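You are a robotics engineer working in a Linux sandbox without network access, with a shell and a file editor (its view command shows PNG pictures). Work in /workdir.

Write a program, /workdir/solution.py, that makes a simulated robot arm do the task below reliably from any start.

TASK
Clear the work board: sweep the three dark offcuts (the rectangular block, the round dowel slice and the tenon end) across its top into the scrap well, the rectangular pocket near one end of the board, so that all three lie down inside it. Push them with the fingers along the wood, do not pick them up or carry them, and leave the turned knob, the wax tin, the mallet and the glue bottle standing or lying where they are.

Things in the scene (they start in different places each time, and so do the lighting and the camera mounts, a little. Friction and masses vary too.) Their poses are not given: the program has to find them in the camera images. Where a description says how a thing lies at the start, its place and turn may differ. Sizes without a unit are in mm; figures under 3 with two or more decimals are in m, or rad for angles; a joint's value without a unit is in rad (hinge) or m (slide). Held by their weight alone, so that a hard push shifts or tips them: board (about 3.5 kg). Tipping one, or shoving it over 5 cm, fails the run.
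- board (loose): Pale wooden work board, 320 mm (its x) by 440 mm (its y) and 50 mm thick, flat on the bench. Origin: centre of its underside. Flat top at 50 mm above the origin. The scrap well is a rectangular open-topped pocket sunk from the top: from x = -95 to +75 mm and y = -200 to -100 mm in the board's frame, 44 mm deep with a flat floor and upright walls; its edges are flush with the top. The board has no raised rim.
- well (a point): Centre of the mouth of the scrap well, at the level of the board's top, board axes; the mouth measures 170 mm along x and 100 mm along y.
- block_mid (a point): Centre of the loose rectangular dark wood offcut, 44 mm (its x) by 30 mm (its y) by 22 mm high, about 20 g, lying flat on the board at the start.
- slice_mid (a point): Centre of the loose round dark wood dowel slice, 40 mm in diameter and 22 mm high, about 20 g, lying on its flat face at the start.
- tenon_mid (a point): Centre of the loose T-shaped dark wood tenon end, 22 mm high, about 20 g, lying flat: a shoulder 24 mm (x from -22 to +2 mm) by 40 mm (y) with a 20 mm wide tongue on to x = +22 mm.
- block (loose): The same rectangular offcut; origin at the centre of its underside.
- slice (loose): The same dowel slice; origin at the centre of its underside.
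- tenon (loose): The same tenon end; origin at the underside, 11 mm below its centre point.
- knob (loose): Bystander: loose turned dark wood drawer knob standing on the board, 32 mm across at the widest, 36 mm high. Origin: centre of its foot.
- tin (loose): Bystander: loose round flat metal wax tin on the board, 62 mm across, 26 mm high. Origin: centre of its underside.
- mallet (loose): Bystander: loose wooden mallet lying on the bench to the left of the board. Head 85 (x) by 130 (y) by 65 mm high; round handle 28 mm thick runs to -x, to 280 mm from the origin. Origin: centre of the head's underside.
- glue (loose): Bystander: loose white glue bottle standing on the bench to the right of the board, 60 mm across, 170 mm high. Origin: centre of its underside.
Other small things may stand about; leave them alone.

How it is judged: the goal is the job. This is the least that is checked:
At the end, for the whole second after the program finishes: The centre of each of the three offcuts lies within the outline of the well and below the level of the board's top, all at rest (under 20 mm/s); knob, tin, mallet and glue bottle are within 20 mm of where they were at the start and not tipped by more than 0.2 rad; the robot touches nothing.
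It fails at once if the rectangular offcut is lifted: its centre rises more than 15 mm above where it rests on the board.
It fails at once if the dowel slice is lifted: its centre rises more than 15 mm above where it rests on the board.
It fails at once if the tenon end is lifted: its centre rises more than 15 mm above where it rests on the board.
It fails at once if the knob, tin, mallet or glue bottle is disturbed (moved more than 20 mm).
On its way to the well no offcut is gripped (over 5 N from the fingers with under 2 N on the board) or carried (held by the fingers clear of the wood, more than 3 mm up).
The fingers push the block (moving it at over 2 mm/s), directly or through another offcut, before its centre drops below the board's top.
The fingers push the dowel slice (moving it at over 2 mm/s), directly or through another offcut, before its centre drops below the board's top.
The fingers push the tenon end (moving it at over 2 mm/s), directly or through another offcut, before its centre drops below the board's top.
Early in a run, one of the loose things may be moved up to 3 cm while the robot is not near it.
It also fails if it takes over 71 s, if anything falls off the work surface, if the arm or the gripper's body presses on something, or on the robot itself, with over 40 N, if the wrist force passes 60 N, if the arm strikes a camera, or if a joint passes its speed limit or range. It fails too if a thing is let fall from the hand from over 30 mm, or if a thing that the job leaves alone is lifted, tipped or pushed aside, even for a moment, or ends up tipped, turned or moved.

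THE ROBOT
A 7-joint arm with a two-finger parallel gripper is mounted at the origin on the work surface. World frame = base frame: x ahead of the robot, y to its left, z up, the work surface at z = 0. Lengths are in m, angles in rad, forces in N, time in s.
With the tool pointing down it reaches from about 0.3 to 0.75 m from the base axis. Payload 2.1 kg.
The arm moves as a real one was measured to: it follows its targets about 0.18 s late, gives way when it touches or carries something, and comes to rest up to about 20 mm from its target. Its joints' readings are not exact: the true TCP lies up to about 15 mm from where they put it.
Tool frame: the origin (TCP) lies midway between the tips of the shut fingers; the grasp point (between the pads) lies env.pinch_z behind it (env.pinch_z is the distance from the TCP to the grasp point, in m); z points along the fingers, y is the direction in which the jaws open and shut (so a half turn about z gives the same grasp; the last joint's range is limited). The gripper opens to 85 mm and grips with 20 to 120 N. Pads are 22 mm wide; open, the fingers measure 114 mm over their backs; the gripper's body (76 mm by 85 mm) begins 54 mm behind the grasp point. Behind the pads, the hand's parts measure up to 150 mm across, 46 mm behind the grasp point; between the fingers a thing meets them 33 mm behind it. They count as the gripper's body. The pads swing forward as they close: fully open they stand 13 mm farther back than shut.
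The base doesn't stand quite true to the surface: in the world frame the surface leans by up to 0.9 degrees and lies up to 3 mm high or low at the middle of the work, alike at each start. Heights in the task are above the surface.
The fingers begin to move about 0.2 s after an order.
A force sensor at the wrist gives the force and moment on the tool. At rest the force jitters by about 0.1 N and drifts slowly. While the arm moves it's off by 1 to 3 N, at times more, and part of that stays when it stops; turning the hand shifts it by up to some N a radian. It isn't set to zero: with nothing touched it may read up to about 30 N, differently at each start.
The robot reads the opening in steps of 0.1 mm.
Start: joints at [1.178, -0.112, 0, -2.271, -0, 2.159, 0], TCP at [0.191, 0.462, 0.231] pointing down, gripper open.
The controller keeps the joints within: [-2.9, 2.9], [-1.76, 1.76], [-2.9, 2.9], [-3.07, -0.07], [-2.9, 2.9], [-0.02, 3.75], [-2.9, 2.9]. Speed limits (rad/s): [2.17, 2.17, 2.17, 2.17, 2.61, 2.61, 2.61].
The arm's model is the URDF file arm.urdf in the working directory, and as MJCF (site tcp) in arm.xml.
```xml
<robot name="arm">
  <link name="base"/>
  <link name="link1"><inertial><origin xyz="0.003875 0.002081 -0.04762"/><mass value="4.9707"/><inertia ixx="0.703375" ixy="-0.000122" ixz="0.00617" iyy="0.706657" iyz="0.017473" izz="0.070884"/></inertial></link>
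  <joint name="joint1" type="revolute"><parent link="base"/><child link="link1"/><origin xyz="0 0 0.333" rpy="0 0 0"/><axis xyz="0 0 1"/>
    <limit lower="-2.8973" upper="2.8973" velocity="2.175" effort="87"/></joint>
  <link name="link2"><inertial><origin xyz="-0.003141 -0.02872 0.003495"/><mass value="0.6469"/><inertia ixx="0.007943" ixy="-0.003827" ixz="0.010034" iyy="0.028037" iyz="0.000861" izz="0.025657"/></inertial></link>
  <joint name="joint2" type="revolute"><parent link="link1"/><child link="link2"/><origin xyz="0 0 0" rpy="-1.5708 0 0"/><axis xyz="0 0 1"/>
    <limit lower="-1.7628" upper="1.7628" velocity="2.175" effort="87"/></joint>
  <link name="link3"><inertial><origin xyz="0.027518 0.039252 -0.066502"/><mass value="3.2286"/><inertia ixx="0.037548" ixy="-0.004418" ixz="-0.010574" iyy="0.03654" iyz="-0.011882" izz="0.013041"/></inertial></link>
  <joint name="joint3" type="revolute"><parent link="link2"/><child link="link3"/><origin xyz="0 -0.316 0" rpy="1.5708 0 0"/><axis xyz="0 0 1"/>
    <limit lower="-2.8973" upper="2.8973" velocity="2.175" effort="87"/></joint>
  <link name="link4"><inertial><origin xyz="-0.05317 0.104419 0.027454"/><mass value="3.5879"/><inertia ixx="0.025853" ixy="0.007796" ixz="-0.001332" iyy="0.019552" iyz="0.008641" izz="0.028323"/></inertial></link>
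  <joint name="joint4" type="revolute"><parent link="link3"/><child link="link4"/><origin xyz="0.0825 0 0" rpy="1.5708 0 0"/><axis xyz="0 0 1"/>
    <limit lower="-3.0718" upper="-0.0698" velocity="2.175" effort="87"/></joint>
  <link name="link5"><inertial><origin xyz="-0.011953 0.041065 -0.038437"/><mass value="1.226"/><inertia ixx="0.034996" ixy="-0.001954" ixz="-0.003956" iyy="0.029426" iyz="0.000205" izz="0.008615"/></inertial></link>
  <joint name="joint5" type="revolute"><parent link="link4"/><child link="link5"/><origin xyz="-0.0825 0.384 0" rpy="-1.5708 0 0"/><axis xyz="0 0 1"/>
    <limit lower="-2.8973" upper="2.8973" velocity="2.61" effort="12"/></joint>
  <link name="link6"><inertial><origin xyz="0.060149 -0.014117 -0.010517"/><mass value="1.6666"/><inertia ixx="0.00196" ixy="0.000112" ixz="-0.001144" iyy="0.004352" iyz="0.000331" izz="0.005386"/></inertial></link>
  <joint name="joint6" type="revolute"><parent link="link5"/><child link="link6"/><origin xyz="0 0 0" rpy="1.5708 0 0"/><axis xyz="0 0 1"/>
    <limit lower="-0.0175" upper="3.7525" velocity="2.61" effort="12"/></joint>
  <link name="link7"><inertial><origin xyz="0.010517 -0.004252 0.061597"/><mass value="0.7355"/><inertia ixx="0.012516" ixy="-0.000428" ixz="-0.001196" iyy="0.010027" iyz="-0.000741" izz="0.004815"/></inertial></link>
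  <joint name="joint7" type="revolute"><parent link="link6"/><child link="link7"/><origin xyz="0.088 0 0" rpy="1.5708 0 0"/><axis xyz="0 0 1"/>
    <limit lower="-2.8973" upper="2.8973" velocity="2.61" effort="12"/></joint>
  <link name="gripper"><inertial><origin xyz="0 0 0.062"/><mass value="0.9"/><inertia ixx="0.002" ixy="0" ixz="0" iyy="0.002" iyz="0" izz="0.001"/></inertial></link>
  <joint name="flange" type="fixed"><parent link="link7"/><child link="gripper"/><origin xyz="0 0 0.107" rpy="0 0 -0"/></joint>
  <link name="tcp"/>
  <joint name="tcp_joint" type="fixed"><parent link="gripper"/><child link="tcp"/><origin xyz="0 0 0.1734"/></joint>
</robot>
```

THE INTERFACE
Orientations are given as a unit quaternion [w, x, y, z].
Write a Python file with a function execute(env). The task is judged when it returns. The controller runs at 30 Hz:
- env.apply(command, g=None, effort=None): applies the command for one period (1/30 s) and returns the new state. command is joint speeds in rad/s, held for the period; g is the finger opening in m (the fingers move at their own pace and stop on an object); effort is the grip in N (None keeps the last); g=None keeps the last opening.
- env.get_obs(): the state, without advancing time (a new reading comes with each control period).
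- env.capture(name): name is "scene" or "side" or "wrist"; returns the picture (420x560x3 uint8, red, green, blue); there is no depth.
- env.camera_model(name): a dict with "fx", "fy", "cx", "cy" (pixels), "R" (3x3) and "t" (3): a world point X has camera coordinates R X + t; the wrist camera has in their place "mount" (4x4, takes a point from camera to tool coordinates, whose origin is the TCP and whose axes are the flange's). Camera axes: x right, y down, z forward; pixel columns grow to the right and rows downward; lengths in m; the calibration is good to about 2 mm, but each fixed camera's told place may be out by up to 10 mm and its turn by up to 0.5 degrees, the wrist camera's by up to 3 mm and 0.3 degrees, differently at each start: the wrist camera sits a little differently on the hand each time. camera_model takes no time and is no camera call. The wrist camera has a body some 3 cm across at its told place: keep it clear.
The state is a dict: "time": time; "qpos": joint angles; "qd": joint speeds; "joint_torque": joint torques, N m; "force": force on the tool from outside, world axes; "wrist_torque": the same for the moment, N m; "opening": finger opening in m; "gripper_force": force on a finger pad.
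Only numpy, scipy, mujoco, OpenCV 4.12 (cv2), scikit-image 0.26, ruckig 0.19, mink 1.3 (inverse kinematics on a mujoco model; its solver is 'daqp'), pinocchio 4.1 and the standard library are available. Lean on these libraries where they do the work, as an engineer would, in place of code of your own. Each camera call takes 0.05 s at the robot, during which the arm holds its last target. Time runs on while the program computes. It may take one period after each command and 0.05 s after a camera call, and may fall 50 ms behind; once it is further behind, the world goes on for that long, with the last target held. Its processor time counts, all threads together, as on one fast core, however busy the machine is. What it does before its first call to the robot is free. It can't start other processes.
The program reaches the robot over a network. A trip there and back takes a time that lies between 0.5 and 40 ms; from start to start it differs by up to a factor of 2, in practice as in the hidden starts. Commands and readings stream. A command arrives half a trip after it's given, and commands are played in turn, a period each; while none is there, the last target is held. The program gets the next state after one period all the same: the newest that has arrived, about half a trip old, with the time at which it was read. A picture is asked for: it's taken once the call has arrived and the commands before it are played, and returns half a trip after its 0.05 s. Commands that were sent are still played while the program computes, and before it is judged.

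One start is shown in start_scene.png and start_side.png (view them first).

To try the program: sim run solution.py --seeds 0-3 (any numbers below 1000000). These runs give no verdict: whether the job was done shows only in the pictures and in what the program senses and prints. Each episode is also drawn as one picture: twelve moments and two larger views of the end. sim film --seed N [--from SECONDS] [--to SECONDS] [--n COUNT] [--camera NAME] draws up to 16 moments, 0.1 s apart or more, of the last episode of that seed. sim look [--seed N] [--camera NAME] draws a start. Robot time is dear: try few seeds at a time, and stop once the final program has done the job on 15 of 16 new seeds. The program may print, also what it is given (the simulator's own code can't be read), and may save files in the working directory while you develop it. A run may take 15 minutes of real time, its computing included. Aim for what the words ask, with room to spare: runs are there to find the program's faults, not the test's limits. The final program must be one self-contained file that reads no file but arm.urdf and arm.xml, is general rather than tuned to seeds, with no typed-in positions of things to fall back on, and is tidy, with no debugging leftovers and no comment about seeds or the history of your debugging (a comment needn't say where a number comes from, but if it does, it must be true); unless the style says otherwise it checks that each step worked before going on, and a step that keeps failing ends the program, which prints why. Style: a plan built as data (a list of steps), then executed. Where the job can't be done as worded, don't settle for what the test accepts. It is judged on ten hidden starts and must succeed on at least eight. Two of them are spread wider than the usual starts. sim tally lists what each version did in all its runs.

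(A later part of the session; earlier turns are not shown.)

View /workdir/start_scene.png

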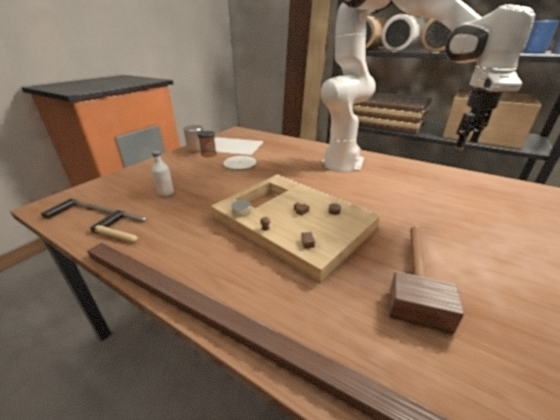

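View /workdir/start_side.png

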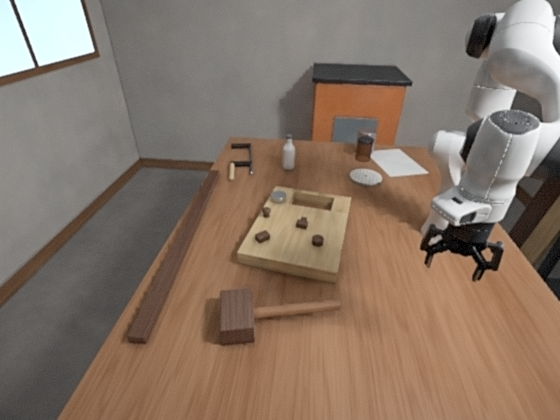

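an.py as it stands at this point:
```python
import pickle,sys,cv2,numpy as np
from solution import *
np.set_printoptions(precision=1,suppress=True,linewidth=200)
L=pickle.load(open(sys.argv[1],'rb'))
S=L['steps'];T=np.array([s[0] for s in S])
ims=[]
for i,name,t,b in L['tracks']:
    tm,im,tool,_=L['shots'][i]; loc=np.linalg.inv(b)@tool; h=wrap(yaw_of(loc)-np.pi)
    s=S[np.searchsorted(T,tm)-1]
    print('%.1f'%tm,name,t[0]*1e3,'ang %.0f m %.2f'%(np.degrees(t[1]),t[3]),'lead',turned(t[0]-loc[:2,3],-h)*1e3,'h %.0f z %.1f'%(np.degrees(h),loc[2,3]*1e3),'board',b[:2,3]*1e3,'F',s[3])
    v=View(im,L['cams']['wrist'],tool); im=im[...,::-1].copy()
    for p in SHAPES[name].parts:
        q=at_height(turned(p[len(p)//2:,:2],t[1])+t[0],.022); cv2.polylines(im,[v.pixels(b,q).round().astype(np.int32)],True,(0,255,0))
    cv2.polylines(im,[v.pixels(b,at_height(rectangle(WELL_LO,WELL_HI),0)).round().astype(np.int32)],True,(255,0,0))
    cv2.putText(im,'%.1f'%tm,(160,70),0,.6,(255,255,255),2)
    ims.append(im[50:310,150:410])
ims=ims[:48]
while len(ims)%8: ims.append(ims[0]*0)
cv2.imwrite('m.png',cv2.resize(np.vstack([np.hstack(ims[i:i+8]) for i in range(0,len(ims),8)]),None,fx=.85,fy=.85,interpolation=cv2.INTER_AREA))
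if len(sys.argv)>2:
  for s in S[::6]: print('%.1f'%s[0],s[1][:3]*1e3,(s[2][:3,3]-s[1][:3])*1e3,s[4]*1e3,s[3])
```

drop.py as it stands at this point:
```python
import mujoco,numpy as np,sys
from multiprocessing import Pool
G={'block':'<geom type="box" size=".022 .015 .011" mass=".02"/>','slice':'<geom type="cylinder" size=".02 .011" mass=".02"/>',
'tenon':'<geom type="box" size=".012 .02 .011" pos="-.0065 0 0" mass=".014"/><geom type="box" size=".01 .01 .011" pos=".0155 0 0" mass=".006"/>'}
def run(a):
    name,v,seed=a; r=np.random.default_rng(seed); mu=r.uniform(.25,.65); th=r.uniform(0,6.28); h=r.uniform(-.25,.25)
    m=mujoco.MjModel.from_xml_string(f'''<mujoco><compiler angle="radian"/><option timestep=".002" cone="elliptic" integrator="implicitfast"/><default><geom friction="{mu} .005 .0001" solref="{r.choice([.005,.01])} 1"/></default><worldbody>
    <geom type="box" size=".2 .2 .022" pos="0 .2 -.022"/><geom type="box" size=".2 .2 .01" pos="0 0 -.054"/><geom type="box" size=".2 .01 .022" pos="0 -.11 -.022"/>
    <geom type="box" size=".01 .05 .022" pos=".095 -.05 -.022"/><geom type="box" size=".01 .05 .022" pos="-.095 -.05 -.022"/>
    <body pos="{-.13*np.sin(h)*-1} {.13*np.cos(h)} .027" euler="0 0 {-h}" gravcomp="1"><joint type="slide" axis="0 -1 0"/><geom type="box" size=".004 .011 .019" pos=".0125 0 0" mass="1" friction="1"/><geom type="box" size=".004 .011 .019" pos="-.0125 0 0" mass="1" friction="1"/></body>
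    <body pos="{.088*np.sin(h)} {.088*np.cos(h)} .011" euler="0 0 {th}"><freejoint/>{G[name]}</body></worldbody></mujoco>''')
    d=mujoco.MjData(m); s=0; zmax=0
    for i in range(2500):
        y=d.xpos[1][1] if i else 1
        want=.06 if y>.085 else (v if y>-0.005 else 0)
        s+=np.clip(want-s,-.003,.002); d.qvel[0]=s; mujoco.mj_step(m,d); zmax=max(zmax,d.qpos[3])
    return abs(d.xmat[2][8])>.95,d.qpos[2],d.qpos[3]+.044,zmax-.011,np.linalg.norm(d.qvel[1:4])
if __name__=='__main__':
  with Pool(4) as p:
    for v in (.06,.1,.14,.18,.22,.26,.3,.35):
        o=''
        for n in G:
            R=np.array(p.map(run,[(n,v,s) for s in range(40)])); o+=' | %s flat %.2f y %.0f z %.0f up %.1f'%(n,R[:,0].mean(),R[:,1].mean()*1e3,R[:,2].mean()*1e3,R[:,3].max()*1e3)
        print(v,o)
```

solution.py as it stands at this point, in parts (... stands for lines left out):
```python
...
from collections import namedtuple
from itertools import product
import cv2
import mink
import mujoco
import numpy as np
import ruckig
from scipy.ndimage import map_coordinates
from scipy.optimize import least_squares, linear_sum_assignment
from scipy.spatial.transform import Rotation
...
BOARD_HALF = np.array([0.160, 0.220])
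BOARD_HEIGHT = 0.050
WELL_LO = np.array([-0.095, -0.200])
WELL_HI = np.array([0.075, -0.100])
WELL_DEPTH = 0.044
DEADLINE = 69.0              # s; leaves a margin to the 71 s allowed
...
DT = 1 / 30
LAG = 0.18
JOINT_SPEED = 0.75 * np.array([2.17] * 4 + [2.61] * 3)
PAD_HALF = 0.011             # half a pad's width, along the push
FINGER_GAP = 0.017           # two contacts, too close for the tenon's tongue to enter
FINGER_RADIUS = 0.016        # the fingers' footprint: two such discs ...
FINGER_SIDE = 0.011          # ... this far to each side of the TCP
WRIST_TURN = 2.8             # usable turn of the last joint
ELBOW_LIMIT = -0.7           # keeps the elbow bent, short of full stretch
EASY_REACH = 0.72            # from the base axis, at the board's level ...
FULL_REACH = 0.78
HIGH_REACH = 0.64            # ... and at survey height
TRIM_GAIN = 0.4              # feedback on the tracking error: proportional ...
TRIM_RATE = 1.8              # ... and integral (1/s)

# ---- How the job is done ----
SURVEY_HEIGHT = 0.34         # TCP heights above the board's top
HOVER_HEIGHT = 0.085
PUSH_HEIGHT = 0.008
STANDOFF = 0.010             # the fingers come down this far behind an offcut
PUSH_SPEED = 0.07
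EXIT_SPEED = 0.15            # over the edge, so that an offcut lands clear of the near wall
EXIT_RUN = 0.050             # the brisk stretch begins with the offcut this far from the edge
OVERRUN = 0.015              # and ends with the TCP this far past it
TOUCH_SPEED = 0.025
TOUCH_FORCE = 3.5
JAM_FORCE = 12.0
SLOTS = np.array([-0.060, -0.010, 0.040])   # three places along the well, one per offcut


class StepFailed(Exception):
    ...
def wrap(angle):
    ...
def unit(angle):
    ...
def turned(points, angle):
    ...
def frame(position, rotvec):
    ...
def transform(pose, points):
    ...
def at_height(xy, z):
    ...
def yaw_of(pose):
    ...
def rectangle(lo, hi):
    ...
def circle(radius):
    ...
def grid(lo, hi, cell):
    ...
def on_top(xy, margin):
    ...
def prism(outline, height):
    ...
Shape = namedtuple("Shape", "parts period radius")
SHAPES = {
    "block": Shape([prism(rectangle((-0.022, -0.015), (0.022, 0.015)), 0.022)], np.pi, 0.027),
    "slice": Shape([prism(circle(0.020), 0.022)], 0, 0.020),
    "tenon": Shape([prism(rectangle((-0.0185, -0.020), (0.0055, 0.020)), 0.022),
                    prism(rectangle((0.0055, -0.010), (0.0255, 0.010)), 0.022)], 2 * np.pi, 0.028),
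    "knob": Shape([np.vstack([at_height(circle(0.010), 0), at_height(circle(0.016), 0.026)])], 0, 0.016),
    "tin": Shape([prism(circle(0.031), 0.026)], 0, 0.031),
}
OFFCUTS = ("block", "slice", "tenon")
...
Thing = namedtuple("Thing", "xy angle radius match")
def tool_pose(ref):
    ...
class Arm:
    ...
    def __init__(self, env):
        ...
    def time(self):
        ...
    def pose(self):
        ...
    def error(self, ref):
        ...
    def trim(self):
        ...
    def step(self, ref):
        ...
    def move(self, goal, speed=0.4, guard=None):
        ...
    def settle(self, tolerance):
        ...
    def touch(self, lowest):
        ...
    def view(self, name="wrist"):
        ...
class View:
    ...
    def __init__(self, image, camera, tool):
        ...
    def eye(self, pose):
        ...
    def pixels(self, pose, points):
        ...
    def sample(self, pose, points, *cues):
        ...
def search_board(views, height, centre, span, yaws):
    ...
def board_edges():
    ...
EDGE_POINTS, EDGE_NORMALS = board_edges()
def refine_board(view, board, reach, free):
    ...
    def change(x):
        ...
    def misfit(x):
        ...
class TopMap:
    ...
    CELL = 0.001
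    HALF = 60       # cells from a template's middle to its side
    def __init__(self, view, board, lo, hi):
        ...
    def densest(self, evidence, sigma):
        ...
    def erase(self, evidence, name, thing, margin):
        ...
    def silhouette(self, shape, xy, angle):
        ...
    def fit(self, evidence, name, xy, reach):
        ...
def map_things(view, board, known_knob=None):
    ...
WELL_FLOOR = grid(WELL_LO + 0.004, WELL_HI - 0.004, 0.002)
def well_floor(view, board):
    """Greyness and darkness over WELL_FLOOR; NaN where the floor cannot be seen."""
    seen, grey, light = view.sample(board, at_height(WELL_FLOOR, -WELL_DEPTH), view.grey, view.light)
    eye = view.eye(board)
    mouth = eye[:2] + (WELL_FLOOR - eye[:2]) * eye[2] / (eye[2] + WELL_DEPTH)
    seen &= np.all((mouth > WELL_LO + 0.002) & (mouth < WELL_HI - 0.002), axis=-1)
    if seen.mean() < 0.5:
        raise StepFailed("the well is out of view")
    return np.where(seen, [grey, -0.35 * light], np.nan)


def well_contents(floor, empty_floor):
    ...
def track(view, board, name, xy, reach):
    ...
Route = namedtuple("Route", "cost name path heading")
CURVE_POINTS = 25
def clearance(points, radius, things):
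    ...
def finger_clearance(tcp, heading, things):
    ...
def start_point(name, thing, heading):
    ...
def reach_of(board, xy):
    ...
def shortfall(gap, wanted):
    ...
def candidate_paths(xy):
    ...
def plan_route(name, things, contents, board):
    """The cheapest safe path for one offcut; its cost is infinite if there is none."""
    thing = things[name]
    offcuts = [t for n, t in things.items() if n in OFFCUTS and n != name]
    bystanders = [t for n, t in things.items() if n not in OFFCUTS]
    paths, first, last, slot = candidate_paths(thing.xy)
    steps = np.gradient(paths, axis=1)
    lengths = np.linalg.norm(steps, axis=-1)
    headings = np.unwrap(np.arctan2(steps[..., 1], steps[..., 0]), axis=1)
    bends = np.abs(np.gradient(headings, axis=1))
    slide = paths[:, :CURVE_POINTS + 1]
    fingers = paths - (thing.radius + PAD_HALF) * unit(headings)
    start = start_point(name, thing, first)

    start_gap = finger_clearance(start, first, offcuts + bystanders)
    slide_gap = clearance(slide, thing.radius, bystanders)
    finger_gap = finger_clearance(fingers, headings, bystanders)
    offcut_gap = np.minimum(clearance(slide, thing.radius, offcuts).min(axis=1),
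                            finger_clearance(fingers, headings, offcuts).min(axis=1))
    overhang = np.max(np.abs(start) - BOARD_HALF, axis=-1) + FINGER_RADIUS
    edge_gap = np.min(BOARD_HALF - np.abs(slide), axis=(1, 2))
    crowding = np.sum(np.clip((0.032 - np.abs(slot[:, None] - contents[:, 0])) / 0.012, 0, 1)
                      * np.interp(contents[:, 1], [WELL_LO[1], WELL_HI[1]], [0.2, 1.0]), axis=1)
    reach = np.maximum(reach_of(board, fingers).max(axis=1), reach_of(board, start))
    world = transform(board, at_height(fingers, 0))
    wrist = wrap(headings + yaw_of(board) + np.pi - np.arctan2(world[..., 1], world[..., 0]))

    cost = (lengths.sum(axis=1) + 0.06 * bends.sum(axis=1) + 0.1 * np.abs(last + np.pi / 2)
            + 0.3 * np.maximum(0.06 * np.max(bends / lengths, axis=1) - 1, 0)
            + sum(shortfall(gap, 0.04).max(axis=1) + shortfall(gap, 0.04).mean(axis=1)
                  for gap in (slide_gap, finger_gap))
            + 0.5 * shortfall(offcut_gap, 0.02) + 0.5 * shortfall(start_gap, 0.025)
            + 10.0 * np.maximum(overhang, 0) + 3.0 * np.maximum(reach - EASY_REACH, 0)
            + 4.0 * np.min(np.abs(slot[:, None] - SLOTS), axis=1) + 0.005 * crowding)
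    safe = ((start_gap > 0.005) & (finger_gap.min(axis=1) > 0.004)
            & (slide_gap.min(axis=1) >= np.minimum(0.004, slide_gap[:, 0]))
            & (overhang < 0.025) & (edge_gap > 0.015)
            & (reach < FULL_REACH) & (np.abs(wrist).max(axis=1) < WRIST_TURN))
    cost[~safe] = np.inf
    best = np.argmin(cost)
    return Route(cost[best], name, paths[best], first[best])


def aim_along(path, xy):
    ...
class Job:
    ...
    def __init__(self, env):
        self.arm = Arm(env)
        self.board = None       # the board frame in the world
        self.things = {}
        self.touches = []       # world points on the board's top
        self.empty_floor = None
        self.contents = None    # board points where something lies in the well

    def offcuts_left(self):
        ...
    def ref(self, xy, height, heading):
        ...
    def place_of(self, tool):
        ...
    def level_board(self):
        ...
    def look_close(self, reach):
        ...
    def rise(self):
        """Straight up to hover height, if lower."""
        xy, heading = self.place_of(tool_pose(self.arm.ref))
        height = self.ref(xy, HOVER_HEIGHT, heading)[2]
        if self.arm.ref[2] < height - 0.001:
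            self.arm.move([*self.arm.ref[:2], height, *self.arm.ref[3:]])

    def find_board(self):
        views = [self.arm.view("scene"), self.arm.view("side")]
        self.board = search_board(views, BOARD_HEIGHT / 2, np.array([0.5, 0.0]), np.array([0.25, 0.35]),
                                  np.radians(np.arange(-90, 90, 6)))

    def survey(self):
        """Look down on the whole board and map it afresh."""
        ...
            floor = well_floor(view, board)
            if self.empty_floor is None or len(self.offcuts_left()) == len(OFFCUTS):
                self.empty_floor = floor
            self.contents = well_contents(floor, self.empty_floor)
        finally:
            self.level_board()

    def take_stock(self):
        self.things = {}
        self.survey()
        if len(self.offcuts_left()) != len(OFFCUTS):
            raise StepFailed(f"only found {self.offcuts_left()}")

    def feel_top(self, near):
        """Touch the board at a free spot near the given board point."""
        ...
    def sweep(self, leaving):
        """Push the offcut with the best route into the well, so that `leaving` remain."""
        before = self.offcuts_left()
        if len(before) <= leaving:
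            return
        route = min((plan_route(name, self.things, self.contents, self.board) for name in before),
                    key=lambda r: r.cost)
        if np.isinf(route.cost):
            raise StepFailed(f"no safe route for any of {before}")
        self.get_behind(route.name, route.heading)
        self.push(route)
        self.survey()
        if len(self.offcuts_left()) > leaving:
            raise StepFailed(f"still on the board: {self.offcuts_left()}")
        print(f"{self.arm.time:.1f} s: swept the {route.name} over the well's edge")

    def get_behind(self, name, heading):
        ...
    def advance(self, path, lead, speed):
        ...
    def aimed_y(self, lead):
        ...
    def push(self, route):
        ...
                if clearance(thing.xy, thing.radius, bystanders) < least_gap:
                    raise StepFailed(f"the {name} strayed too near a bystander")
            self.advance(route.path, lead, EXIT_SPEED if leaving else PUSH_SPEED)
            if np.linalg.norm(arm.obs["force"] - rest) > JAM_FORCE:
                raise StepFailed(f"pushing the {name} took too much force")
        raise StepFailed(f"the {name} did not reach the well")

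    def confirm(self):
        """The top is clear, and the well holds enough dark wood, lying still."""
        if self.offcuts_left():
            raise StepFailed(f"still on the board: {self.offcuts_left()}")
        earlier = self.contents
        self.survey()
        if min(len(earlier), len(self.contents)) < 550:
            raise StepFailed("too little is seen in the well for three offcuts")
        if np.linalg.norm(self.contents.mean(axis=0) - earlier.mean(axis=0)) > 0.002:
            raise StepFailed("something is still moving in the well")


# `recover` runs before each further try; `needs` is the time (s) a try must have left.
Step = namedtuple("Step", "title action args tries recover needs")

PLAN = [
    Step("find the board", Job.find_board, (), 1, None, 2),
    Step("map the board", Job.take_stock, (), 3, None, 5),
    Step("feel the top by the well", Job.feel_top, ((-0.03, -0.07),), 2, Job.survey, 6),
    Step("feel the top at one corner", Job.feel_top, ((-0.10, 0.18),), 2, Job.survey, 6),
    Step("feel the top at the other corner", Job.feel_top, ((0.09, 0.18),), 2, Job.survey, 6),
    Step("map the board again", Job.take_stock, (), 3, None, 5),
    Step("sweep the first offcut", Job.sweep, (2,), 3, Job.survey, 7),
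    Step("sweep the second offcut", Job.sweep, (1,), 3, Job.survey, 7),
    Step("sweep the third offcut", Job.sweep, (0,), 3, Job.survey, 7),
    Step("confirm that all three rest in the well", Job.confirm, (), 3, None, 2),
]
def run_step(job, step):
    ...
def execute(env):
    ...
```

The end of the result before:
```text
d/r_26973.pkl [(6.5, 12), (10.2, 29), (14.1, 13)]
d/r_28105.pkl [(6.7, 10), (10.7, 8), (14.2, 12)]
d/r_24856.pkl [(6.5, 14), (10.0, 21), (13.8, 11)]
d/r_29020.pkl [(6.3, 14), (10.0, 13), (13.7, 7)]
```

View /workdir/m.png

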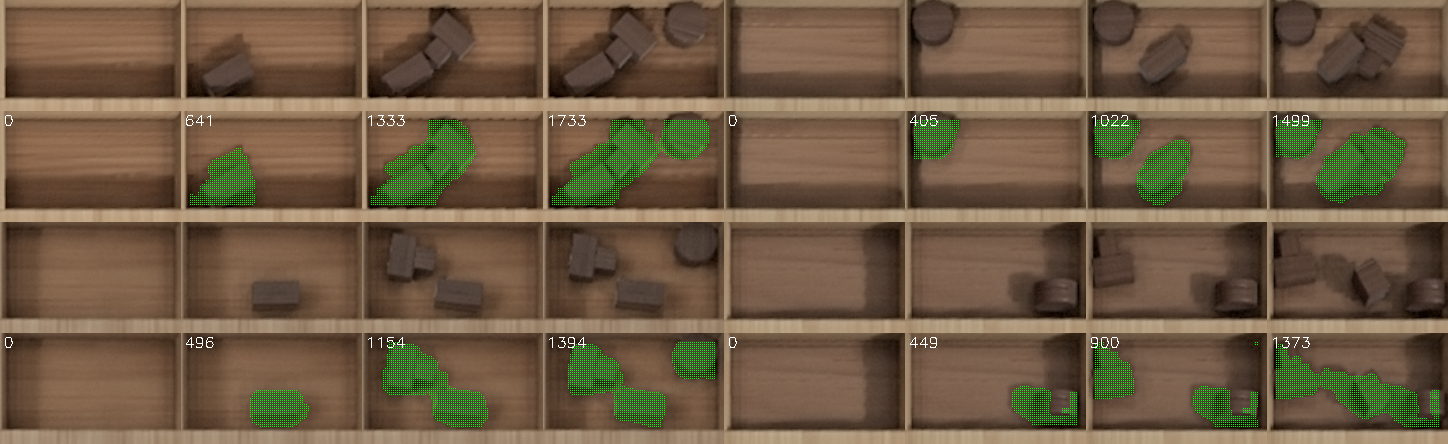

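```bash
cd /workdir; cat > ex.py <<'E'
import pickle,numpy as np,sys
from solution import *
for f in sys.argv[1:]:
    L=pickle.load(open(f,'rb')); S=L['steps']; T=np.array([s[0] for s in S]); o=''
    for t0,r,th in L['routes']:
        tr=[t for t in L['tracks'] if t[1]==r[1]][-1]; loc=np.linalg.inv(tr[3])@L['shots'][tr[0]][2]; h=yaw_of(loc)-np.pi
        lead=min(.03,turned(tr[2][0]-loc[:2,3],-h)[0])
        i=np.searchsorted(T,t0); Y=np.array([(np.linalg.inv(s[5])@s[2])[1,3] for s in S[i:i+250]])-lead
        k=np.argmax(Y<-.1); o+=' | %s rel %.0f v %.2f %.2f'%(r[1],np.degrees(wrap(tr[2][1]-h)),(Y[k-2]-Y[k+1])/(T[i+k+1]-T[i+k-2]),(Y[k+1]-Y[k+4])/(T[i+k+4]-T[i+k+1]))
    print(f,o)
E
python ex.py d/r_28105.pkl d/r_29020.pkl d/r_24856.pkl d/r_26973.pkl
cat > drop2.py <<'E'
import drop,numpy as np,re
src=open('drop.py').read().split("if __name__")[0].replace("name,v,seed=a;","name,v,seed,th0=a;").replace("th=r.uniform(0,6.28); h=r.uniform(-.25,.25)","h=r.uniform(-.3,.3); th=th0-np.pi/2-h+r.uniform(-.15,.15)")
exec(src)
if __name__=='__main__':
  with Pool(4) as p:
    for n,a in (('slice',0),('block',0),('block',90),('tenon',0),('tenon',45),('tenon',90),('tenon',135),('tenon',180)):
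        o=''
        for v in (.1,.125,.15,.175,.2,.25):
            R=np.array(p.map(run,[(n,v,s,np.radians(a)) for s in range(24)])); o+=' | %.3f flat %.2f low %.2f'%(v,R[:,0].mean(),(R[:,2]<.016).mean())
        print(n,a,o)
E
python drop2.py
```

```text
d/r_28105.pkl  | block rel -111 v 0.18 0.16 | tenon rel -109 v 0.17 0.16 | slice rel 93 v 0.18 0.17
d/r_29020.pkl  | slice rel 130 v 0.15 0.14 | block rel -86 v 0.17 0.15 | tenon rel -121 v 0.18 0.16
d/r_24856.pkl  | block rel -98 v 0.16 0.16 | tenon rel 118 v 0.17 0.16 | slice rel 113 v 0.15 0.13
d/r_26973.pkl  | slice rel 70 v 0.16 0.14 | tenon rel 123 v 0.17 0.15 | block rel -88 v 0.17 0.16
slice 0  | 0.100 flat 0.50 low 0.50 | 0.125 flat 0.92 low 0.92 | 0.150 flat 1.00 low 1.00 | 0.175 flat 0.96 low 0.96 | 0.200 flat 0.88 low 0.88 | 0.250 flat 0.62 low 0.62
block 0  | 0.100 flat 1.00 low 1.00 | 0.125 flat 0.96 low 0.96 | 0.150 flat 0.79 low 0.79 | 0.175 flat 0.71 low 0.71 | 0.200 flat 0.54 low 0.54 | 0.250 flat 0.25 low 0.25
block 90  | 0.100 flat 0.00 low 1.00 | 0.125 flat 0.08 low 1.00 | 0.150 flat 0.08 low 1.00 | 0.175 flat 0.17 low 1.00 | 0.200 flat 0.29 low 1.00 | 0.250 flat 0.67 low 1.00
tenon 0  | 0.100 flat 1.00 low 1.00 | 0.125 flat 0.96 low 0.96 | 0.150 flat 0.92 low 0.92 | 0.175 flat 0.79 low 0.79 | 0.200 flat 0.46 low 0.46 | 0.250 flat 0.33 low 0.33
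tenon 45  | 0.100 flat 0.75 low 0.75 | 0.125 flat 0.54 low 0.54 | 0.150 flat 0.50 low 0.50 | 0.175 flat 0.46 low 0.46 | 0.200 flat 0.33 low 0.33 | 0.250 flat 0.29 low 0.29
tenon 90  | 0.100 flat 0.38 low 0.38 | 0.125 flat 0.46 low 0.46 | 0.150 flat 0.50 low 0.50 | 0.175 flat 0.29 low 0.29 | 0.200 flat 0.54 low 0.54 | 0.250 flat 0.46 low 0.46
tenon 135  | 0.100 flat 0.25 low 0.25 | 0.125 flat 0.29 low 0.29 | 0.150 flat 0.33 low 0.33 | 0.175 flat 0.33 low 0.33 | 0.200 flat 0.54 low 0.54 | 0.250 flat 0.33 low 0.33
tenon 180  | 0.100 flat 0.46 low 0.46 | 0.125 flat 0.67 low 0.67 | 0.150 flat 0.42 low 0.42 | 0.175 flat 0.50 low 0.50 | 0.200 flat 0.54 low 0.54 | 0.250 flat 0.75 low 0.75
```

```bash
cd /workdir; python - <<'E'
s=open('solution.py').read()
def rep(a,b,n=1):
    global s
    assert s.count(a)==n,(a,s.count(a)); s=s.replace(a,b)
def between(a,b,new):
    global s
    i=s.index(a); j=s.index(b,i); s=s[:i]+new+s[j:]
rep("EXIT_SPEED = 0.15            # over the edge, so that an offcut lands clear of the near wall","EXIT_SPEED = 0.13            # over the edge, so that an offcut tumbles clear of the near wall")
rep("TOUCH_SPEED = 0.025","TOUCH_SPEED = 0.02")
rep("-0.35 * light","-0.3 * light")
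rep("0.005 * crowding","0.003 * crowding")
rep("""        self.push(route)
        self.survey()
""","""        try:
            self.push(route)
        except StepFailed:
            self.back_off()
            raise
        self.survey()
""")
rep("    def find_board(self):\n",'''    def back_off(self):
        """Draw the fingers back from an offcut, so that they do not rub it as they rise."""
        xy, heading = self.place_of(self.arm.pose())
        self.arm.move(self.ref(xy - 0.005 * unit(heading), PUSH_HEIGHT, heading), 0.1)
        for _ in range(round(2 * LAG / DT)):
            self.arm.step(self.arm.ref)

    def find_board(self):
        """Search the fixed cameras' pictures over all that the arm can reach."""
''')
rep('''    def take_stock(self):
''','''    def take_stock(self):
        """Map the board from scratch; all three offcuts must be on it."""
''')
rep('''            raise StepFailed(f"only found {self.offcuts_left()}")
''','''            raise StepFailed(f"only found {self.offcuts_left()}")
        self.stock = dict(self.things)
''')
rep("        self.things = {}\n        self.touches","        self.things = {}\n        self.stock = {}         # the things as they stood before any sweep\n        self.touches")
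between("    def confirm(self)","# `recover` runs",'''    def confirm(self):
        """The top is clear, the well's contents lie still, and the bystanders have stayed."""
        earlier = self.contents
        self.survey()
        if self.offcuts_left():
            raise StepFailed(f"still on the board: {self.offcuts_left()}")
        if min(len(earlier), len(self.contents)) < 600:
            raise StepFailed("too little is seen in the well for three offcuts")
        if np.linalg.norm(self.contents.mean(axis=0) - earlier.mean(axis=0)) > 0.003:
            raise StepFailed("something is still moving in the well")
        for name in ("knob", "tin"):
            shift = np.linalg.norm(self.things[name].xy - self.stock[name].xy)
            if shift > 0.006:
                raise StepFailed(f"the {name} has moved {1000 * shift:.0f} mm")


''')
open('solution.py','w').write(s)
E
cat solution.py; python -m pyflakes solution.py 2>&1 | head -3
cat > inj.py <<'E'
exec(open('dev.py').read())
_t=track; _n=[0]
def track(view,board,name,xy,reach):
    _n[0]+=1
    if _n[0]==6: raise StepFailed('injected fault')
    return _t(view,board,name,xy,reach)
E
rm d/r_*; sim run inj.py --seeds 8
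```

```text
"""Sweep the three offcuts across the work board into its scrap well.

The fixed cameras say roughly where the board is, the wrist camera maps what is
on it, and three light touches measure its top.  Each offcut is then pushed
with the fingers a little apart, steered by the wrist camera along a curve that
keeps clear of everything else.  PLAN, at the end, lists the steps.

"World" is the world as the joint readings give it.  The board frame has the
board's axes and its origin in the middle of the top face.
"""
from collections import namedtuple
from itertools import product

import cv2
import mink
import mujoco
import numpy as np
import ruckig
from scipy.ndimage import map_coordinates
from scipy.optimize import least_squares, linear_sum_assignment
from scipy.spatial.transform import Rotation

cv2.setNumThreads(1)

# ---- The task's sizes (m) ----
BOARD_HALF = np.array([0.160, 0.220])
BOARD_HEIGHT = 0.050
WELL_LO = np.array([-0.095, -0.200])
WELL_HI = np.array([0.075, -0.100])
WELL_DEPTH = 0.044
DEADLINE = 69.0              # s; leaves a margin to the 71 s allowed

# ---- The robot ----
DT = 1 / 30
LAG = 0.18
JOINT_SPEED = 0.75 * np.array([2.17] * 4 + [2.61] * 3)
PAD_HALF = 0.011             # half a pad's width, along the push
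FINGER_GAP = 0.017           # two contacts, too close for the tenon's tongue to enter
FINGER_RADIUS = 0.016        # the fingers' footprint: two such discs ...
FINGER_SIDE = 0.011          # ... this far to each side of the TCP
WRIST_TURN = 2.8             # usable turn of the last joint
ELBOW_LIMIT = -0.7           # keeps the elbow bent, short of full stretch
EASY_REACH = 0.72            # from the base axis, at the board's level ...
FULL_REACH = 0.78
HIGH_REACH = 0.64            # ... and at survey height
TRIM_GAIN = 0.4              # feedback on the tracking error: proportional ...
TRIM_RATE = 1.8              # ... and integral (1/s)

# ---- How the job is done ----
SURVEY_HEIGHT = 0.34         # TCP heights above the board's top
HOVER_HEIGHT = 0.085
PUSH_HEIGHT = 0.008
STANDOFF = 0.010             # the fingers come down this far behind an offcut
PUSH_SPEED = 0.07
EXIT_SPEED = 0.13            # over the edge, so that an offcut tumbles clear of the near wall
EXIT_RUN = 0.050             # the brisk stretch begins with the offcut this far from the edge
OVERRUN = 0.015              # and ends with the TCP this far past it
TOUCH_SPEED = 0.02
TOUCH_FORCE = 3.5
JAM_FORCE = 12.0
SLOTS = np.array([-0.060, -0.010, 0.040])   # three places along the well, one per offcut


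class StepFailed(Exception):
    """A step did not have the effect it should."""


# ---------------------------------------------------------------- geometry

def wrap(angle):
    return (angle + np.pi) % (2 * np.pi) - np.pi


def unit(angle):
    return np.stack([np.cos(angle), np.sin(angle)], axis=-1)


def turned(points, angle):
    c, s = np.cos(angle), np.sin(angle)
    return points @ np.array([[c, s], [-s, c]])


def frame(position, rotvec):
    pose = np.eye(4)
    pose[:3, :3] = Rotation.from_rotvec(rotvec).as_matrix()
    pose[:3, 3] = position
    return pose


def transform(pose, points):
    return points @ pose[:3, :3].T + pose[:3, 3]


def at_height(xy, z):
    xy = np.asarray(xy, float)
    return np.concatenate([xy, np.full(xy.shape[:-1] + (1,), z)], axis=-1)


def yaw_of(pose):
    return np.arctan2(pose[1, 0], pose[0, 0])


def rectangle(lo, hi):
    return np.array([lo, (hi[0], lo[1]), hi, (lo[0], hi[1])], float)


def circle(radius):
    return radius * unit(np.linspace(0, 2 * np.pi, 24, endpoint=False))


def grid(lo, hi, cell):
    """Points of a regular grid, indexed [row (y), column (x)]."""
    axes = [np.arange(a, b + cell / 2, cell) for a, b in zip(lo, hi)]
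    return np.stack(np.meshgrid(*axes), axis=-1)


def on_top(xy, margin):
    """Which points lie on the board's top, at least margin from any edge."""
    in_well = np.all((xy > WELL_LO - margin) & (xy < WELL_HI + margin), axis=-1)
    return np.all(np.abs(xy) < BOARD_HALF - margin, axis=-1) & ~in_well


def prism(outline, height):
    return np.vstack([at_height(outline, 0), at_height(outline, height)])


# Each shape is a set of convex parts about its centre of mass; `period` is the
# turn after which it looks the same (0 if it is round).
Shape = namedtuple("Shape", "parts period radius")
SHAPES = {
    "block": Shape([prism(rectangle((-0.022, -0.015), (0.022, 0.015)), 0.022)], np.pi, 0.027),
    "slice": Shape([prism(circle(0.020), 0.022)], 0, 0.020),
    "tenon": Shape([prism(rectangle((-0.0185, -0.020), (0.0055, 0.020)), 0.022),
                    prism(rectangle((0.0055, -0.010), (0.0255, 0.010)), 0.022)], 2 * np.pi, 0.028),
    "knob": Shape([np.vstack([at_height(circle(0.010), 0), at_height(circle(0.016), 0.026)])], 0, 0.016),
    "tin": Shape([prism(circle(0.031), 0.026)], 0, 0.031),
}
OFFCUTS = ("block", "slice", "tenon")

# A thing on the board, in the board frame; `match` is how well its shape fitted (at most 1).
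Thing = namedtuple("Thing", "xy angle radius match")


# ------------------------------------------------------------------ the arm

def tool_pose(ref):
    """The tool's pose from (x, y, z, yaw, tilt); with no tilt it points straight down."""
    return frame(ref[:3], [0, 0, ref[3]]) @ frame([0, 0, 0], [0, -ref[4], 0]) @ np.diag([1.0, -1, -1, 1])


class Arm:
    """Cartesian control of the tool, with the arm's friction and droop trimmed out."""

    def __init__(self, env):
        self.env = env
        self.model = mujoco.MjModel.from_xml_path("arm.xml")
        self.model.jnt_range[3, 1] = ELBOW_LIMIT
        self.data = mujoco.MjData(self.model)
        self.obs = env.get_obs()
        self.target = mink.Configuration(self.model, self.obs["qpos"])
        self.limits = [mink.ConfigurationLimit(self.model, gain=0.5, min_distance_from_limits=0.08)]
        self.tool_task = mink.FrameTask("tcp", "site", 1.0, 0.5)
        self.elbow_task = mink.PostureTask(self.model, [0, 0, 0.02, 0, 0, 0, 0])
        self.elbow_task.set_target(self.obs["qpos"])
        pose = self.pose()
        self.ref = np.append(pose[:3, 3], [yaw_of(pose), 0.0])
        self.history = [np.append(self.time, self.ref)]
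        self.integral = np.zeros(6)
        self.proportional = np.zeros(6)

    @property
    def time(self):
        return self.obs["time"]

    def pose(self):
        self.data.qpos[:] = self.obs["qpos"]
        mujoco.mj_kinematics(self.model, self.data)
        pose = np.eye(4)
        pose[:3, :3] = self.data.site("tcp").xmat.reshape(3, 3)
        pose[:3, 3] = self.data.site("tcp").xpos
        return pose

    def error(self, ref):
        want, have = tool_pose(ref), self.pose()
        turn = Rotation.from_matrix(want[:3, :3] @ have[:3, :3].T).as_rotvec()
        return np.append(want[:3, 3] - have[:3, 3], turn)

    def trim(self):
        """Correction for the tracking error, which counts only while the tool moves slowly."""
        past = np.array(self.history)
        due, before = (np.array([np.interp(self.time - ago, past[:, 0], c) for c in past[:, 1:].T])
                       for ago in (LAG, LAG + 0.1))
        slow = np.linalg.norm(due[:3] - before[:3]) < 0.018 and abs(due[3] - before[3]) < 0.15
        limit = np.array([0.015] * 3 + [0.04] * 3)
        error = np.clip(self.error(due), -limit, limit) * slow
        self.integral = np.clip(self.integral + TRIM_RATE * DT * error, -limit, limit)
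        self.proportional += 0.5 * (TRIM_GAIN * error - self.proportional)
        return self.integral + self.proportional

    def step(self, ref):
        """Aim at ref for one control period.  Returns the share of it that the joints could do."""
        trim = self.trim()
        self.ref = np.array(ref, float)
        goal = tool_pose(self.ref)
        goal[:3, :3] = Rotation.from_rotvec(trim[3:]).as_matrix() @ goal[:3, :3]
        goal[:3, 3] += trim[:3]
        self.tool_task.set_target(mink.SE3.from_matrix(goal))
        speed = mink.solve_ik(self.target, [self.tool_task, self.elbow_task], DT, "daqp", 1e-4,
                              limits=self.limits)
        share = 1 / max(1.0, np.max(np.abs(speed) / JOINT_SPEED))
        self.target.integrate_inplace(share * speed, DT)
        self.obs = self.env.apply(share * speed, FINGER_GAP)
        self.history = self.history[-20:] + [np.append(self.time, self.ref)]
        return share

    def move(self, goal, speed=0.4, guard=None):
        """Go straight to goal.  With a guard (N), stop and fail on meeting more force."""
        reach = max(np.linalg.norm(self.ref[:2]), np.linalg.norm(goal[:2]))
        speed = min(speed, np.interp(reach, [0.67, FULL_REACH], [0.4, 0.18]))     # a stretched arm sags
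        request = ruckig.InputParameter(5)
        request.current_position, request.target_position = self.ref, goal
        request.max_velocity = [speed] * 3 + [1.5] * 2
        request.max_acceleration = [1.2] * 3 + [5.0] * 2
        request.max_jerk = [8.0] * 3 + [30.0] * 2
        request.synchronization = ruckig.Synchronization.Phase
        trajectory = ruckig.Trajectory(5)
        ruckig.Ruckig(5).calculate(request, trajectory)
        rest = self.obs["force"]
        t, share = 0.0, 1.0
        while t < trajectory.duration:
            t = min(t + DT * max(share ** 2, 0.1), trajectory.duration)
            share = self.step(trajectory.at_time(t)[0])
            if guard and np.linalg.norm(self.obs["force"] - rest) > guard:
                raise StepFailed("the fingers met something on their way")

    def settle(self, tolerance):
        """Wait until the tool is nearly still and within tolerance of its aim."""
        for n in range(45):
            self.step(self.ref)
            still = np.max(np.abs(self.obs["qd"])) < 0.05
            if n >= 5 and still and np.linalg.norm(self.error(self.ref)[:3]) < tolerance:
                return
        if np.linalg.norm(self.error(self.ref)[:3]) > 3 * tolerance:
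            raise StepFailed("the arm did not reach its target")

    def touch(self, lowest):
        """Creep down until the fingertips meet something; return where they are."""
        forces = []
        while self.ref[2] > lowest:
            self.step(self.ref - [0, 0, TOUCH_SPEED * DT, 0, 0])
            forces.append(self.obs["force"][2])
            if len(forces) > 6 and min(forces[-2:]) - np.median(forces[:-2]) > TOUCH_FORCE:
                return self.pose()[:3, 3]
        raise StepFailed("the fingers did not find the board's top")

    def view(self, name="wrist"):
        image = self.env.capture(name)
        self.obs = self.env.get_obs()
        return View(image, self.env.camera_model(name), self.pose())


# ------------------------------------------------------------------- vision

class View:
    """One picture, as colour cues that can be read off at points in space.

    `yellow` is high on the pale board, in shadow or not, and low on the bench,
    the well's floor and dark wood.  `grey` is high on metal.
    """

    def __init__(self, image, camera, tool):
        self.tool = tool
        self.focal = np.array([camera["fx"], camera["fy"]])
        self.centre = np.array([camera["cx"], camera["cy"]])
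        smooth = cv2.GaussianBlur(image.astype(np.float32), (0, 0), 0.9)
        red, green, blue = cv2.split(cv2.log(smooth + 4))
        self.yellow = green - 0.6 * red - 0.4 * blue
        self.grey = blue - red
        self.light = green
        self.clear = np.ones_like(green)
        if "mount" in camera:
            self.pose = tool @ camera["mount"]
            column, row = self.pixels(tool, np.array([-PAD_HALF, 0, 0])).astype(int)
            self.clear[row - 8:, column - 60:column + 60] = 0     # the fingers
            self.clear[row + 40:] = 0                             # their linkage
        else:
            self.pose = np.eye(4)
            self.pose[:3, :3] = camera["R"].T
            self.pose[:3, 3] = -camera["R"].T @ camera["t"]

    def eye(self, pose):
        """The camera's place in the frame `pose`."""
        return transform(np.linalg.inv(pose), self.pose[:3, 3])

    def pixels(self, pose, points):
        local = transform(np.linalg.inv(self.pose) @ pose, points)
        return local[..., :2] / np.maximum(local[..., 2:], 1e-3) * self.focal + self.centre

    def sample(self, pose, points, *cues):
        """For a 2-D array of points in the frame `pose`: which are seen, then each cue."""
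        where = self.pixels(pose, points).astype(np.float32)
        seen, *values = (cv2.remap(cue, where, None, cv2.INTER_LINEAR) for cue in (self.clear, *cues))
        return seen > 0.99, *values


def search_board(views, height, centre, span, yaws):
    """The board's pose whose outline best fits the views, within span of centre."""
    cell = 0.005
    half = round((np.linalg.norm(BOARD_HALF) + 0.01) / cell) * cell
    points = grid(centre - span - half, centre + span + half, cell)
    edges = np.zeros(points.shape[:2], np.float32)
    for view in views:
        seen, yellow = view.sample(np.eye(4), at_height(points, height), view.yellow)
        slope = np.array(np.gradient(cv2.GaussianBlur(yellow, (0, 0), 1.2)))
        slope *= cv2.erode(seen.astype(np.uint8), np.ones((7, 7))) / np.hypot(np.hypot(*slope), 0.006)
        # Summed over a region, this gives the inward rise of yellow along its outline.
        edges -= np.gradient(slope[0], axis=0) + np.gradient(slope[1], axis=1)
    window = grid((-half, -half), (half, half), cell)
    fits = []
    for yaw in yaws:
        template = on_top(turned(window, -yaw), 0).astype(np.float32)
        _, score, _, place = cv2.minMaxLoc(cv2.matchTemplate(edges, template, cv2.TM_CCORR))
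        fits.append((score, yaw, place))
    _, yaw, place = max(fits)
    return frame(np.append(centre - span + cell * np.array(place), BOARD_HEIGHT), [0, 0, yaw])


def board_edges():
    """Points along the top's outer and well edges, with normals pointing into the wood."""
    points, normals = [], []
    for corners, side in ((rectangle(-BOARD_HALF, BOARD_HALF), 1), (rectangle(WELL_LO, WELL_HI), -1)):
        for start, end in zip(corners, np.roll(corners, -1, axis=0)):
            length = np.linalg.norm(end - start)
            along = (end - start) / length
            for distance in np.arange(0.015, length - 0.012, 0.008):
                points.append(start + distance * along)
                normals.append(side * turned(along, np.pi / 2))
    return np.array(points), np.array(normals)


EDGE_POINTS, EDGE_NORMALS = board_edges()


def refine_board(view, board, reach, free):
    """Fit the board's pose to the edges in view, sought within reach of where expected.

    `free` picks which of (x, y, z, roll, pitch, yaw) may change.  Returns the
    pose and the share of the whole outline that agrees with it.
    """
    offsets = np.arange(-reach - 0.004, reach + 0.0045, 0.001)
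    across = EDGE_POINTS[:, None] + offsets[:, None] * EDGE_NORMALS[:, None]
    seen, yellow = view.sample(board, at_height(across, 0), view.yellow)
< truncated lines 353-590 >
...=1) > 0.004)
            & (slide_gap.min(axis=1) >= np.minimum(0.004, slide_gap[:, 0]))
            & (overhang < 0.025) & (edge_gap > 0.015)
            & (reach < FULL_REACH) & (np.abs(wrist).max(axis=1) < WRIST_TURN))
    cost[~safe] = np.inf
    best = np.argmin(cost)
    return Route(cost[best], name, paths[best], first[best])


def aim_along(path, xy):
    """Heading from xy to a point a little farther along the path."""
    along = np.append(0, np.cumsum(np.linalg.norm(np.diff(path, axis=0), axis=1)))
    ahead = along[np.argmin(np.linalg.norm(path - xy, axis=1))] + 0.05
    return np.arctan2(np.interp(ahead, along, path[:, 1]) - xy[1],
                      np.interp(ahead, along, path[:, 0]) - xy[0])


# ---------------------------------------------------------------- the steps

class Job:
    """What is known of the scene, and the steps that act on it."""

    def __init__(self, env):
        self.arm = Arm(env)
        self.board = None       # the board frame in the world
        self.things = {}
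        self.stock = {}         # the things as they stood before any sweep
        self.touches = []       # world points on the board's top
        self.empty_floor = None
        self.contents = None    # board points where something lies in the well

    def offcuts_left(self):
        return [name for name in OFFCUTS if name in self.things]

    def ref(self, xy, height, heading):
        """Tool aim over a board point, with the camera's side leading along heading."""
        point = transform(self.board, at_height(xy, height))
        azimuth = np.arctan2(point[1], point[0])
        return np.append(point, [azimuth + wrap(heading + yaw_of(self.board) + np.pi - azimuth), 0.0])

    def place_of(self, tool):
        """A tool pose as (board point, heading)."""
        local = np.linalg.inv(self.board) @ tool
        return local[:2, 3], wrap(yaw_of(local) - np.pi)

    def level_board(self):
        """Set the board's height and lean to what was felt; level, where touches cannot tell."""
        if not self.touches:
            return
        points = np.array(self.touches)
        offsets = points[:, :2] - self.board[:2, 3]
        spread = offsets - offsets.mean(axis=0)
        slope = np.linalg.solve(spread.T @ spread + 0.03 ** 2 * np.eye(2), spread.T @ points[:, 2])
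        centre = np.append(self.board[:2, 3], np.mean(points[:, 2] - offsets @ slope))
        self.board = frame(centre, [slope[1], -slope[0], 0]) @ frame([0, 0, 0], [0, 0, yaw_of(self.board)])

    def look_close(self, reach):
        """A wrist picture from low down; the edges in it keep the board's place true."""
        view = self.arm.view()
        self.board, _ = refine_board(view, self.board, reach, [0, 1])
        return view

    def rise(self):
        """Straight up to hover height, if lower."""
        xy, heading = self.place_of(tool_pose(self.arm.ref))
        height = self.ref(xy, HOVER_HEIGHT, heading)[2]
        if self.arm.ref[2] < height - 0.001:
            self.arm.move([*self.arm.ref[:2], height, *self.arm.ref[3:]])

    def back_off(self):
        """Draw the fingers back from an offcut, so that they do not rub it as they rise."""
        xy, heading = self.place_of(self.arm.pose())
        self.arm.move(self.ref(xy - 0.005 * unit(heading), PUSH_HEIGHT, heading), 0.1)
        for _ in range(round(2 * LAG / DT)):
            self.arm.step(self.arm.ref)

    def find_board(self):
        """Search the fixed cameras' pictures over all that the arm can reach."""
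        views = [self.arm.view("scene"), self.arm.view("side")]
        self.board = search_board(views, BOARD_HEIGHT / 2, np.array([0.5, 0.0]), np.array([0.25, 0.35]),
                                  np.radians(np.arange(-90, 90, 6)))

    def survey(self):
        """Look down on the whole board and map it afresh."""
        self.rise()
        if self.arm.time > DEADLINE - 3:
            raise StepFailed("no time left to look at the board")
        heading = np.pi if abs(yaw_of(self.board)) < np.pi / 2 else 0.0
        above = self.ref(-0.025 * unit(heading), SURVEY_HEIGHT, heading)
        # A far board is viewed from nearer the base, with the tool tilted out at it.
        above[4] = max(0.0, np.linalg.norm(above[:2]) - HIGH_REACH) / 0.5
        above[:2] -= SURVEY_HEIGHT * np.tan(above[4]) * unit(above[3])
        self.arm.move(above)
        self.arm.settle(0.01)
        view = self.arm.view()
        yaws = yaw_of(self.board) + np.add.outer([0, np.pi], np.radians(np.arange(-12, 13, 3))).ravel()
        board = search_board([view], BOARD_HEIGHT, self.board[:2, 3], np.array([0.07, 0.07]), yaws)
        for reach in (0.016, 0.006):
            board, support = refine_board(view, board, reach, [0, 1, 2, 3, 4, 5])
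        if support < 0.3:
            raise StepFailed("the board's outline was not found")
        self.board = board
        try:
            self.things = map_things(view, board, self.things.get("knob"))
            floor = well_floor(view, board)
            if self.empty_floor is None or len(self.offcuts_left()) == len(OFFCUTS):
                self.empty_floor = floor
            self.contents = well_contents(floor, self.empty_floor)
        finally:
            self.level_board()

    def take_stock(self):
        """Map the board from scratch; all three offcuts must be on it."""
        self.things = {}
        self.survey()
        if len(self.offcuts_left()) != len(OFFCUTS):
            raise StepFailed(f"only found {self.offcuts_left()}")
        self.stock = dict(self.things)

    def feel_top(self, near):
        """Touch the board at a free spot near the given board point."""
        spots = grid(-BOARD_HALF, BOARD_HALF, 0.01).reshape(-1, 2)
        spots = spots[on_top(spots, 0.035) & (reach_of(self.board, spots) < EASY_REACH)]
        gaps = clearance(spots, FINGER_RADIUS + FINGER_SIDE, self.things.values())
        spot = spots[np.argmin(np.linalg.norm(spots - near, axis=1) + 5 * np.maximum(0.045 - gaps, 0))]
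        doubt = 0.014 if self.touches else 0.025
        heading = -np.pi / 2
        self.rise()
        self.arm.move(self.ref(spot, HOVER_HEIGHT, heading))
        self.arm.move(self.ref(spot, doubt, heading), 0.15, guard=JAM_FORCE)
        self.arm.settle(0.008)
        self.touches.append(self.arm.touch(self.ref(spot, -doubt - 0.008, heading)[2]))
        self.level_board()

    def sweep(self, leaving):
        """Push the offcut with the best route into the well, so that `leaving` remain."""
        before = self.offcuts_left()
        if len(before) <= leaving:
            return
        route = min((plan_route(name, self.things, self.contents, self.board) for name in before),
                    key=lambda r: r.cost)
        if np.isinf(route.cost):
            raise StepFailed(f"no safe route for any of {before}")
        self.get_behind(route.name, route.heading)
        try:
            self.push(route)
        except StepFailed:
            self.back_off()
            raise
        self.survey()
        if len(self.offcuts_left()) > leaving:
            raise StepFailed(f"still on the board: {self.offcuts_left()}")
        print(f"{self.arm.time:.1f} s: swept the {route.name} over the well's edge")

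    def get_behind(self, name, heading):
        """Hover, find the offcut again close up, and lower the fingers behind it."""
        self.arm.move(self.ref(start_point(name, self.things[name], heading), HOVER_HEIGHT, heading))
        self.arm.settle(0.006)
        view = self.look_close(0.015)
        thing = track(view, self.board, name, self.things[name].xy, 0.02)
        if np.linalg.norm(thing.xy - self.things[name].xy) > 0.015:
            raise StepFailed(f"the {name} has moved")
        self.things[name] = thing
        start = start_point(name, thing, heading)
        self.arm.move(self.ref(start, 0.04, heading), 0.15)
        self.arm.settle(0.004)
        self.arm.move(self.ref(start, PUSH_HEIGHT, heading), 0.06, guard=JAM_FORCE)
        self.arm.settle(0.006)

    def advance(self, path, lead, speed):
        """One period of pushing an offcut that lies at `lead` (ahead, left) of the fingers.

        The fingers move at the offcut's centre of mass, and turn about it, as a
        car does about its rear axle, until that line points along the path.
        """
        tcp, heading = self.place_of(tool_pose(self.arm.ref))
        centre = tcp + turned(lead, heading)
        slant = np.clip((lead[1] - np.clip(lead[1], -0.002, 0.002)) / 0.025, -0.5, 0.5)
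        stride = speed * DT
        turn = PUSH_SPEED * DT * np.clip(wrap(aim_along(path, centre) - heading - slant) / 0.03, -20, 20)
        shift = stride * unit(slant) + turn * np.array([lead[1], -lead[0]])
        self.arm.step(self.ref(tcp + turned(shift, heading), PUSH_HEIGHT, heading + turn))

    def aimed_y(self, lead):
        """Board y of the point `lead` from where the fingers are aimed."""
        tcp, heading = self.place_of(tool_pose(self.arm.ref))
        return (tcp + turned(lead, heading))[1]

    def push(self, route):
        """Steer the offcut along its route, watching it, then briskly over the edge."""
        name, arm = route.name, self.arm
        thing = self.things[name]
        bystanders = [t for n, t in self.things.items() if n not in OFFCUTS]
        least_gap = min(0.0, clearance(thing.xy, thing.radius, bystanders)) - 0.004
        tcp, heading = self.place_of(arm.pose())
        lead = turned(thing.xy - tcp, -heading)
        rest = arm.obs["force"]
        for period in range(round(10 / DT)):
            if self.aimed_y(np.zeros(2)) < WELL_HI[1] - OVERRUN:
                arm.settle(0.01)
                return
            # The brisk stretch waits until the fingers have closed up to the offcut.
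            leaving = self.aimed_y(lead) < WELL_HI[1] + EXIT_RUN and period * DT * PUSH_SPEED > STANDOFF
            if not leaving and period % 5 == 0:
                view = self.look_close(0.012)
                tcp, heading = self.place_of(view.tool)
                thing = track(view, self.board, name, tcp + turned(lead, heading), 0.014)
                lead = turned(thing.xy - tcp, -heading)
                if abs(lead[1]) > 0.022:
                    raise StepFailed(f"the {name} slipped off the fingers")
                if clearance(thing.xy, thing.radius, bystanders) < least_gap:
                    raise StepFailed(f"the {name} strayed too near a bystander")
            self.advance(route.path, lead, EXIT_SPEED if leaving else PUSH_SPEED)
            if np.linalg.norm(arm.obs["force"] - rest) > JAM_FORCE:
                raise StepFailed(f"pushing the {name} took too much force")
        raise StepFailed(f"the {name} did not reach the well")

    def confirm(self):
        """The top is clear, the well's contents lie still, and the bystanders have stayed."""
        earlier = self.contents
        self.survey()
        if self.offcuts_left():
            raise StepFailed(f"still on the board: {self.offcuts_left()}")
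        if min(len(earlier), len(self.contents)) < 600:
            raise StepFailed("too little is seen in the well for three offcuts")
        if np.linalg.norm(self.contents.mean(axis=0) - earlier.mean(axis=0)) > 0.003:
            raise StepFailed("something is still moving in the well")
        for name in ("knob", "tin"):
            shift = np.linalg.norm(self.things[name].xy - self.stock[name].xy)
            if shift > 0.006:
                raise StepFailed(f"the {name} has moved {1000 * shift:.0f} mm")


# `recover` runs before each further try; `needs` is the time (s) a try must have left.
Step = namedtuple("Step", "title action args tries recover needs")

PLAN = [
    Step("find the board", Job.find_board, (), 1, None, 2),
    Step("map the board", Job.take_stock, (), 3, None, 5),
    Step("feel the top by the well", Job.feel_top, ((-0.03, -0.07),), 2, Job.survey, 6),
    Step("feel the top at one corner", Job.feel_top, ((-0.10, 0.18),), 2, Job.survey, 6),
    Step("feel the top at the other corner", Job.feel_top, ((0.09, 0.18),), 2, Job.survey, 6),
    Step("map the board again", Job.take_stock, (), 3, None, 5),
    Step("sweep the first offcut", Job.sweep, (2,), 3, Job.survey, 7),
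    Step("sweep the second offcut", Job.sweep, (1,), 3, Job.survey, 7),
    Step("sweep the third offcut", Job.sweep, (0,), 3, Job.survey, 7),
    Step("confirm that all three rest in the well", Job.confirm, (), 3, None, 2),
]


def run_step(job, step):
    """Try a step until it works; return whether it did."""
    for attempt in range(step.tries):
        if job.arm.time + step.needs > DEADLINE:
            print(f"no time left to {step.title}")
            return False
        try:
            if attempt and step.recover:
                step.recover(job)
            step.action(job, *step.args)
            return True
        except StepFailed as why:
            print(f"{job.arm.time:.1f} s: could not {step.title}: {why}")
    return False


def execute(env):
    job = Job(env)
    for step in PLAN:
        if not run_step(job, step):
            print(f"Stopped: failed to {step.title}.")
            job.rise()
            return
    print(f"Done after {job.arm.time:.1f} s.")
solution.py:19:1: 'scipy.ndimage.map_coordinates' imported but unused
seed 8: ran (58.88 s, 1.46 s of it while the program computed)
  peaks (forces smoothed over 0.04 s; joint_speed as a share of its limit): {'wrist_N': 10.26, 'joint_speed': 0.71}
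  printed:
    2.1 map [565. 112.  62.] 0.09 tin(127,-145|0.67) tenon(-67,156|0.94) slice(33,19|0.93) block(-83,-33|0.93) knob(126,83|0.97)
    6.6 touch [0.5795 0.053  0.059 ]
    10.5 touch [0.4369 0.1707 0.0585]
    14.1 touch [0.6376 0.3001 0.0629]
    16.7 map [564. 113.  61.] 0.09 tin(126,-146|0.66) tenon(-67,156|0.93) slice(33,19|0.92) block(-83,-33|0.92) knob(126,83|0.96)
    21.3-22.9 push block cost 0.17 head -70 end -65 | dev 2 gap 180 fgap 125 z 3.4..11.9 match 0.89 well 0
    25.8 map [564. 113.  61.] 0.09 tin(126,-146|0.66) tenon(-67,156|0.93) slice(33,19|0.93) knob(127,84|0.97)
    25.8 s: swept the block over the well's edge
    31.0 s: could not sweep the second offcut: injected fault
    33.6 map [564. 113.  61.] 0.09 tin(127,-146|0.66) tenon(-67,156|0.93) slice(33,19|0.93) knob(126,83|0.96)
    37.9-40.7 push slice cost 0.25 head -90 end 28 | dev 4 gap 77 fgap 46 z 3.3..8.1 match 0.70 well 647
    43.5 map [564. 113.  61.] 0.09 tin(127,-146|0.66) tenon(-66,156|0.94) knob(126,83|0.96)
    43.5 s: swept the slice over the well's edge
    47.9-53.8 push tenon cost 0.65 head -70 end -10 | dev 15 gap 117 fgap 77 z 3.2..12.2 match 0.61 well 1107
    56.7 map [564. 113.  61.] 0.09 tin(127,-146|0.66) knob(127,84|0.96)
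    56.7 s: swept the tenon over the well's edge
    57.4 map [564. 113.  61.] 0.09 tin(127,-146|0.66) knob(127,84|0.97)
    Done after 57.4 s.
    well 1729
    d/r_26292.pkl
seed 8 drawn, picture: /workdir/pics/film_21_8.png
1 run
```

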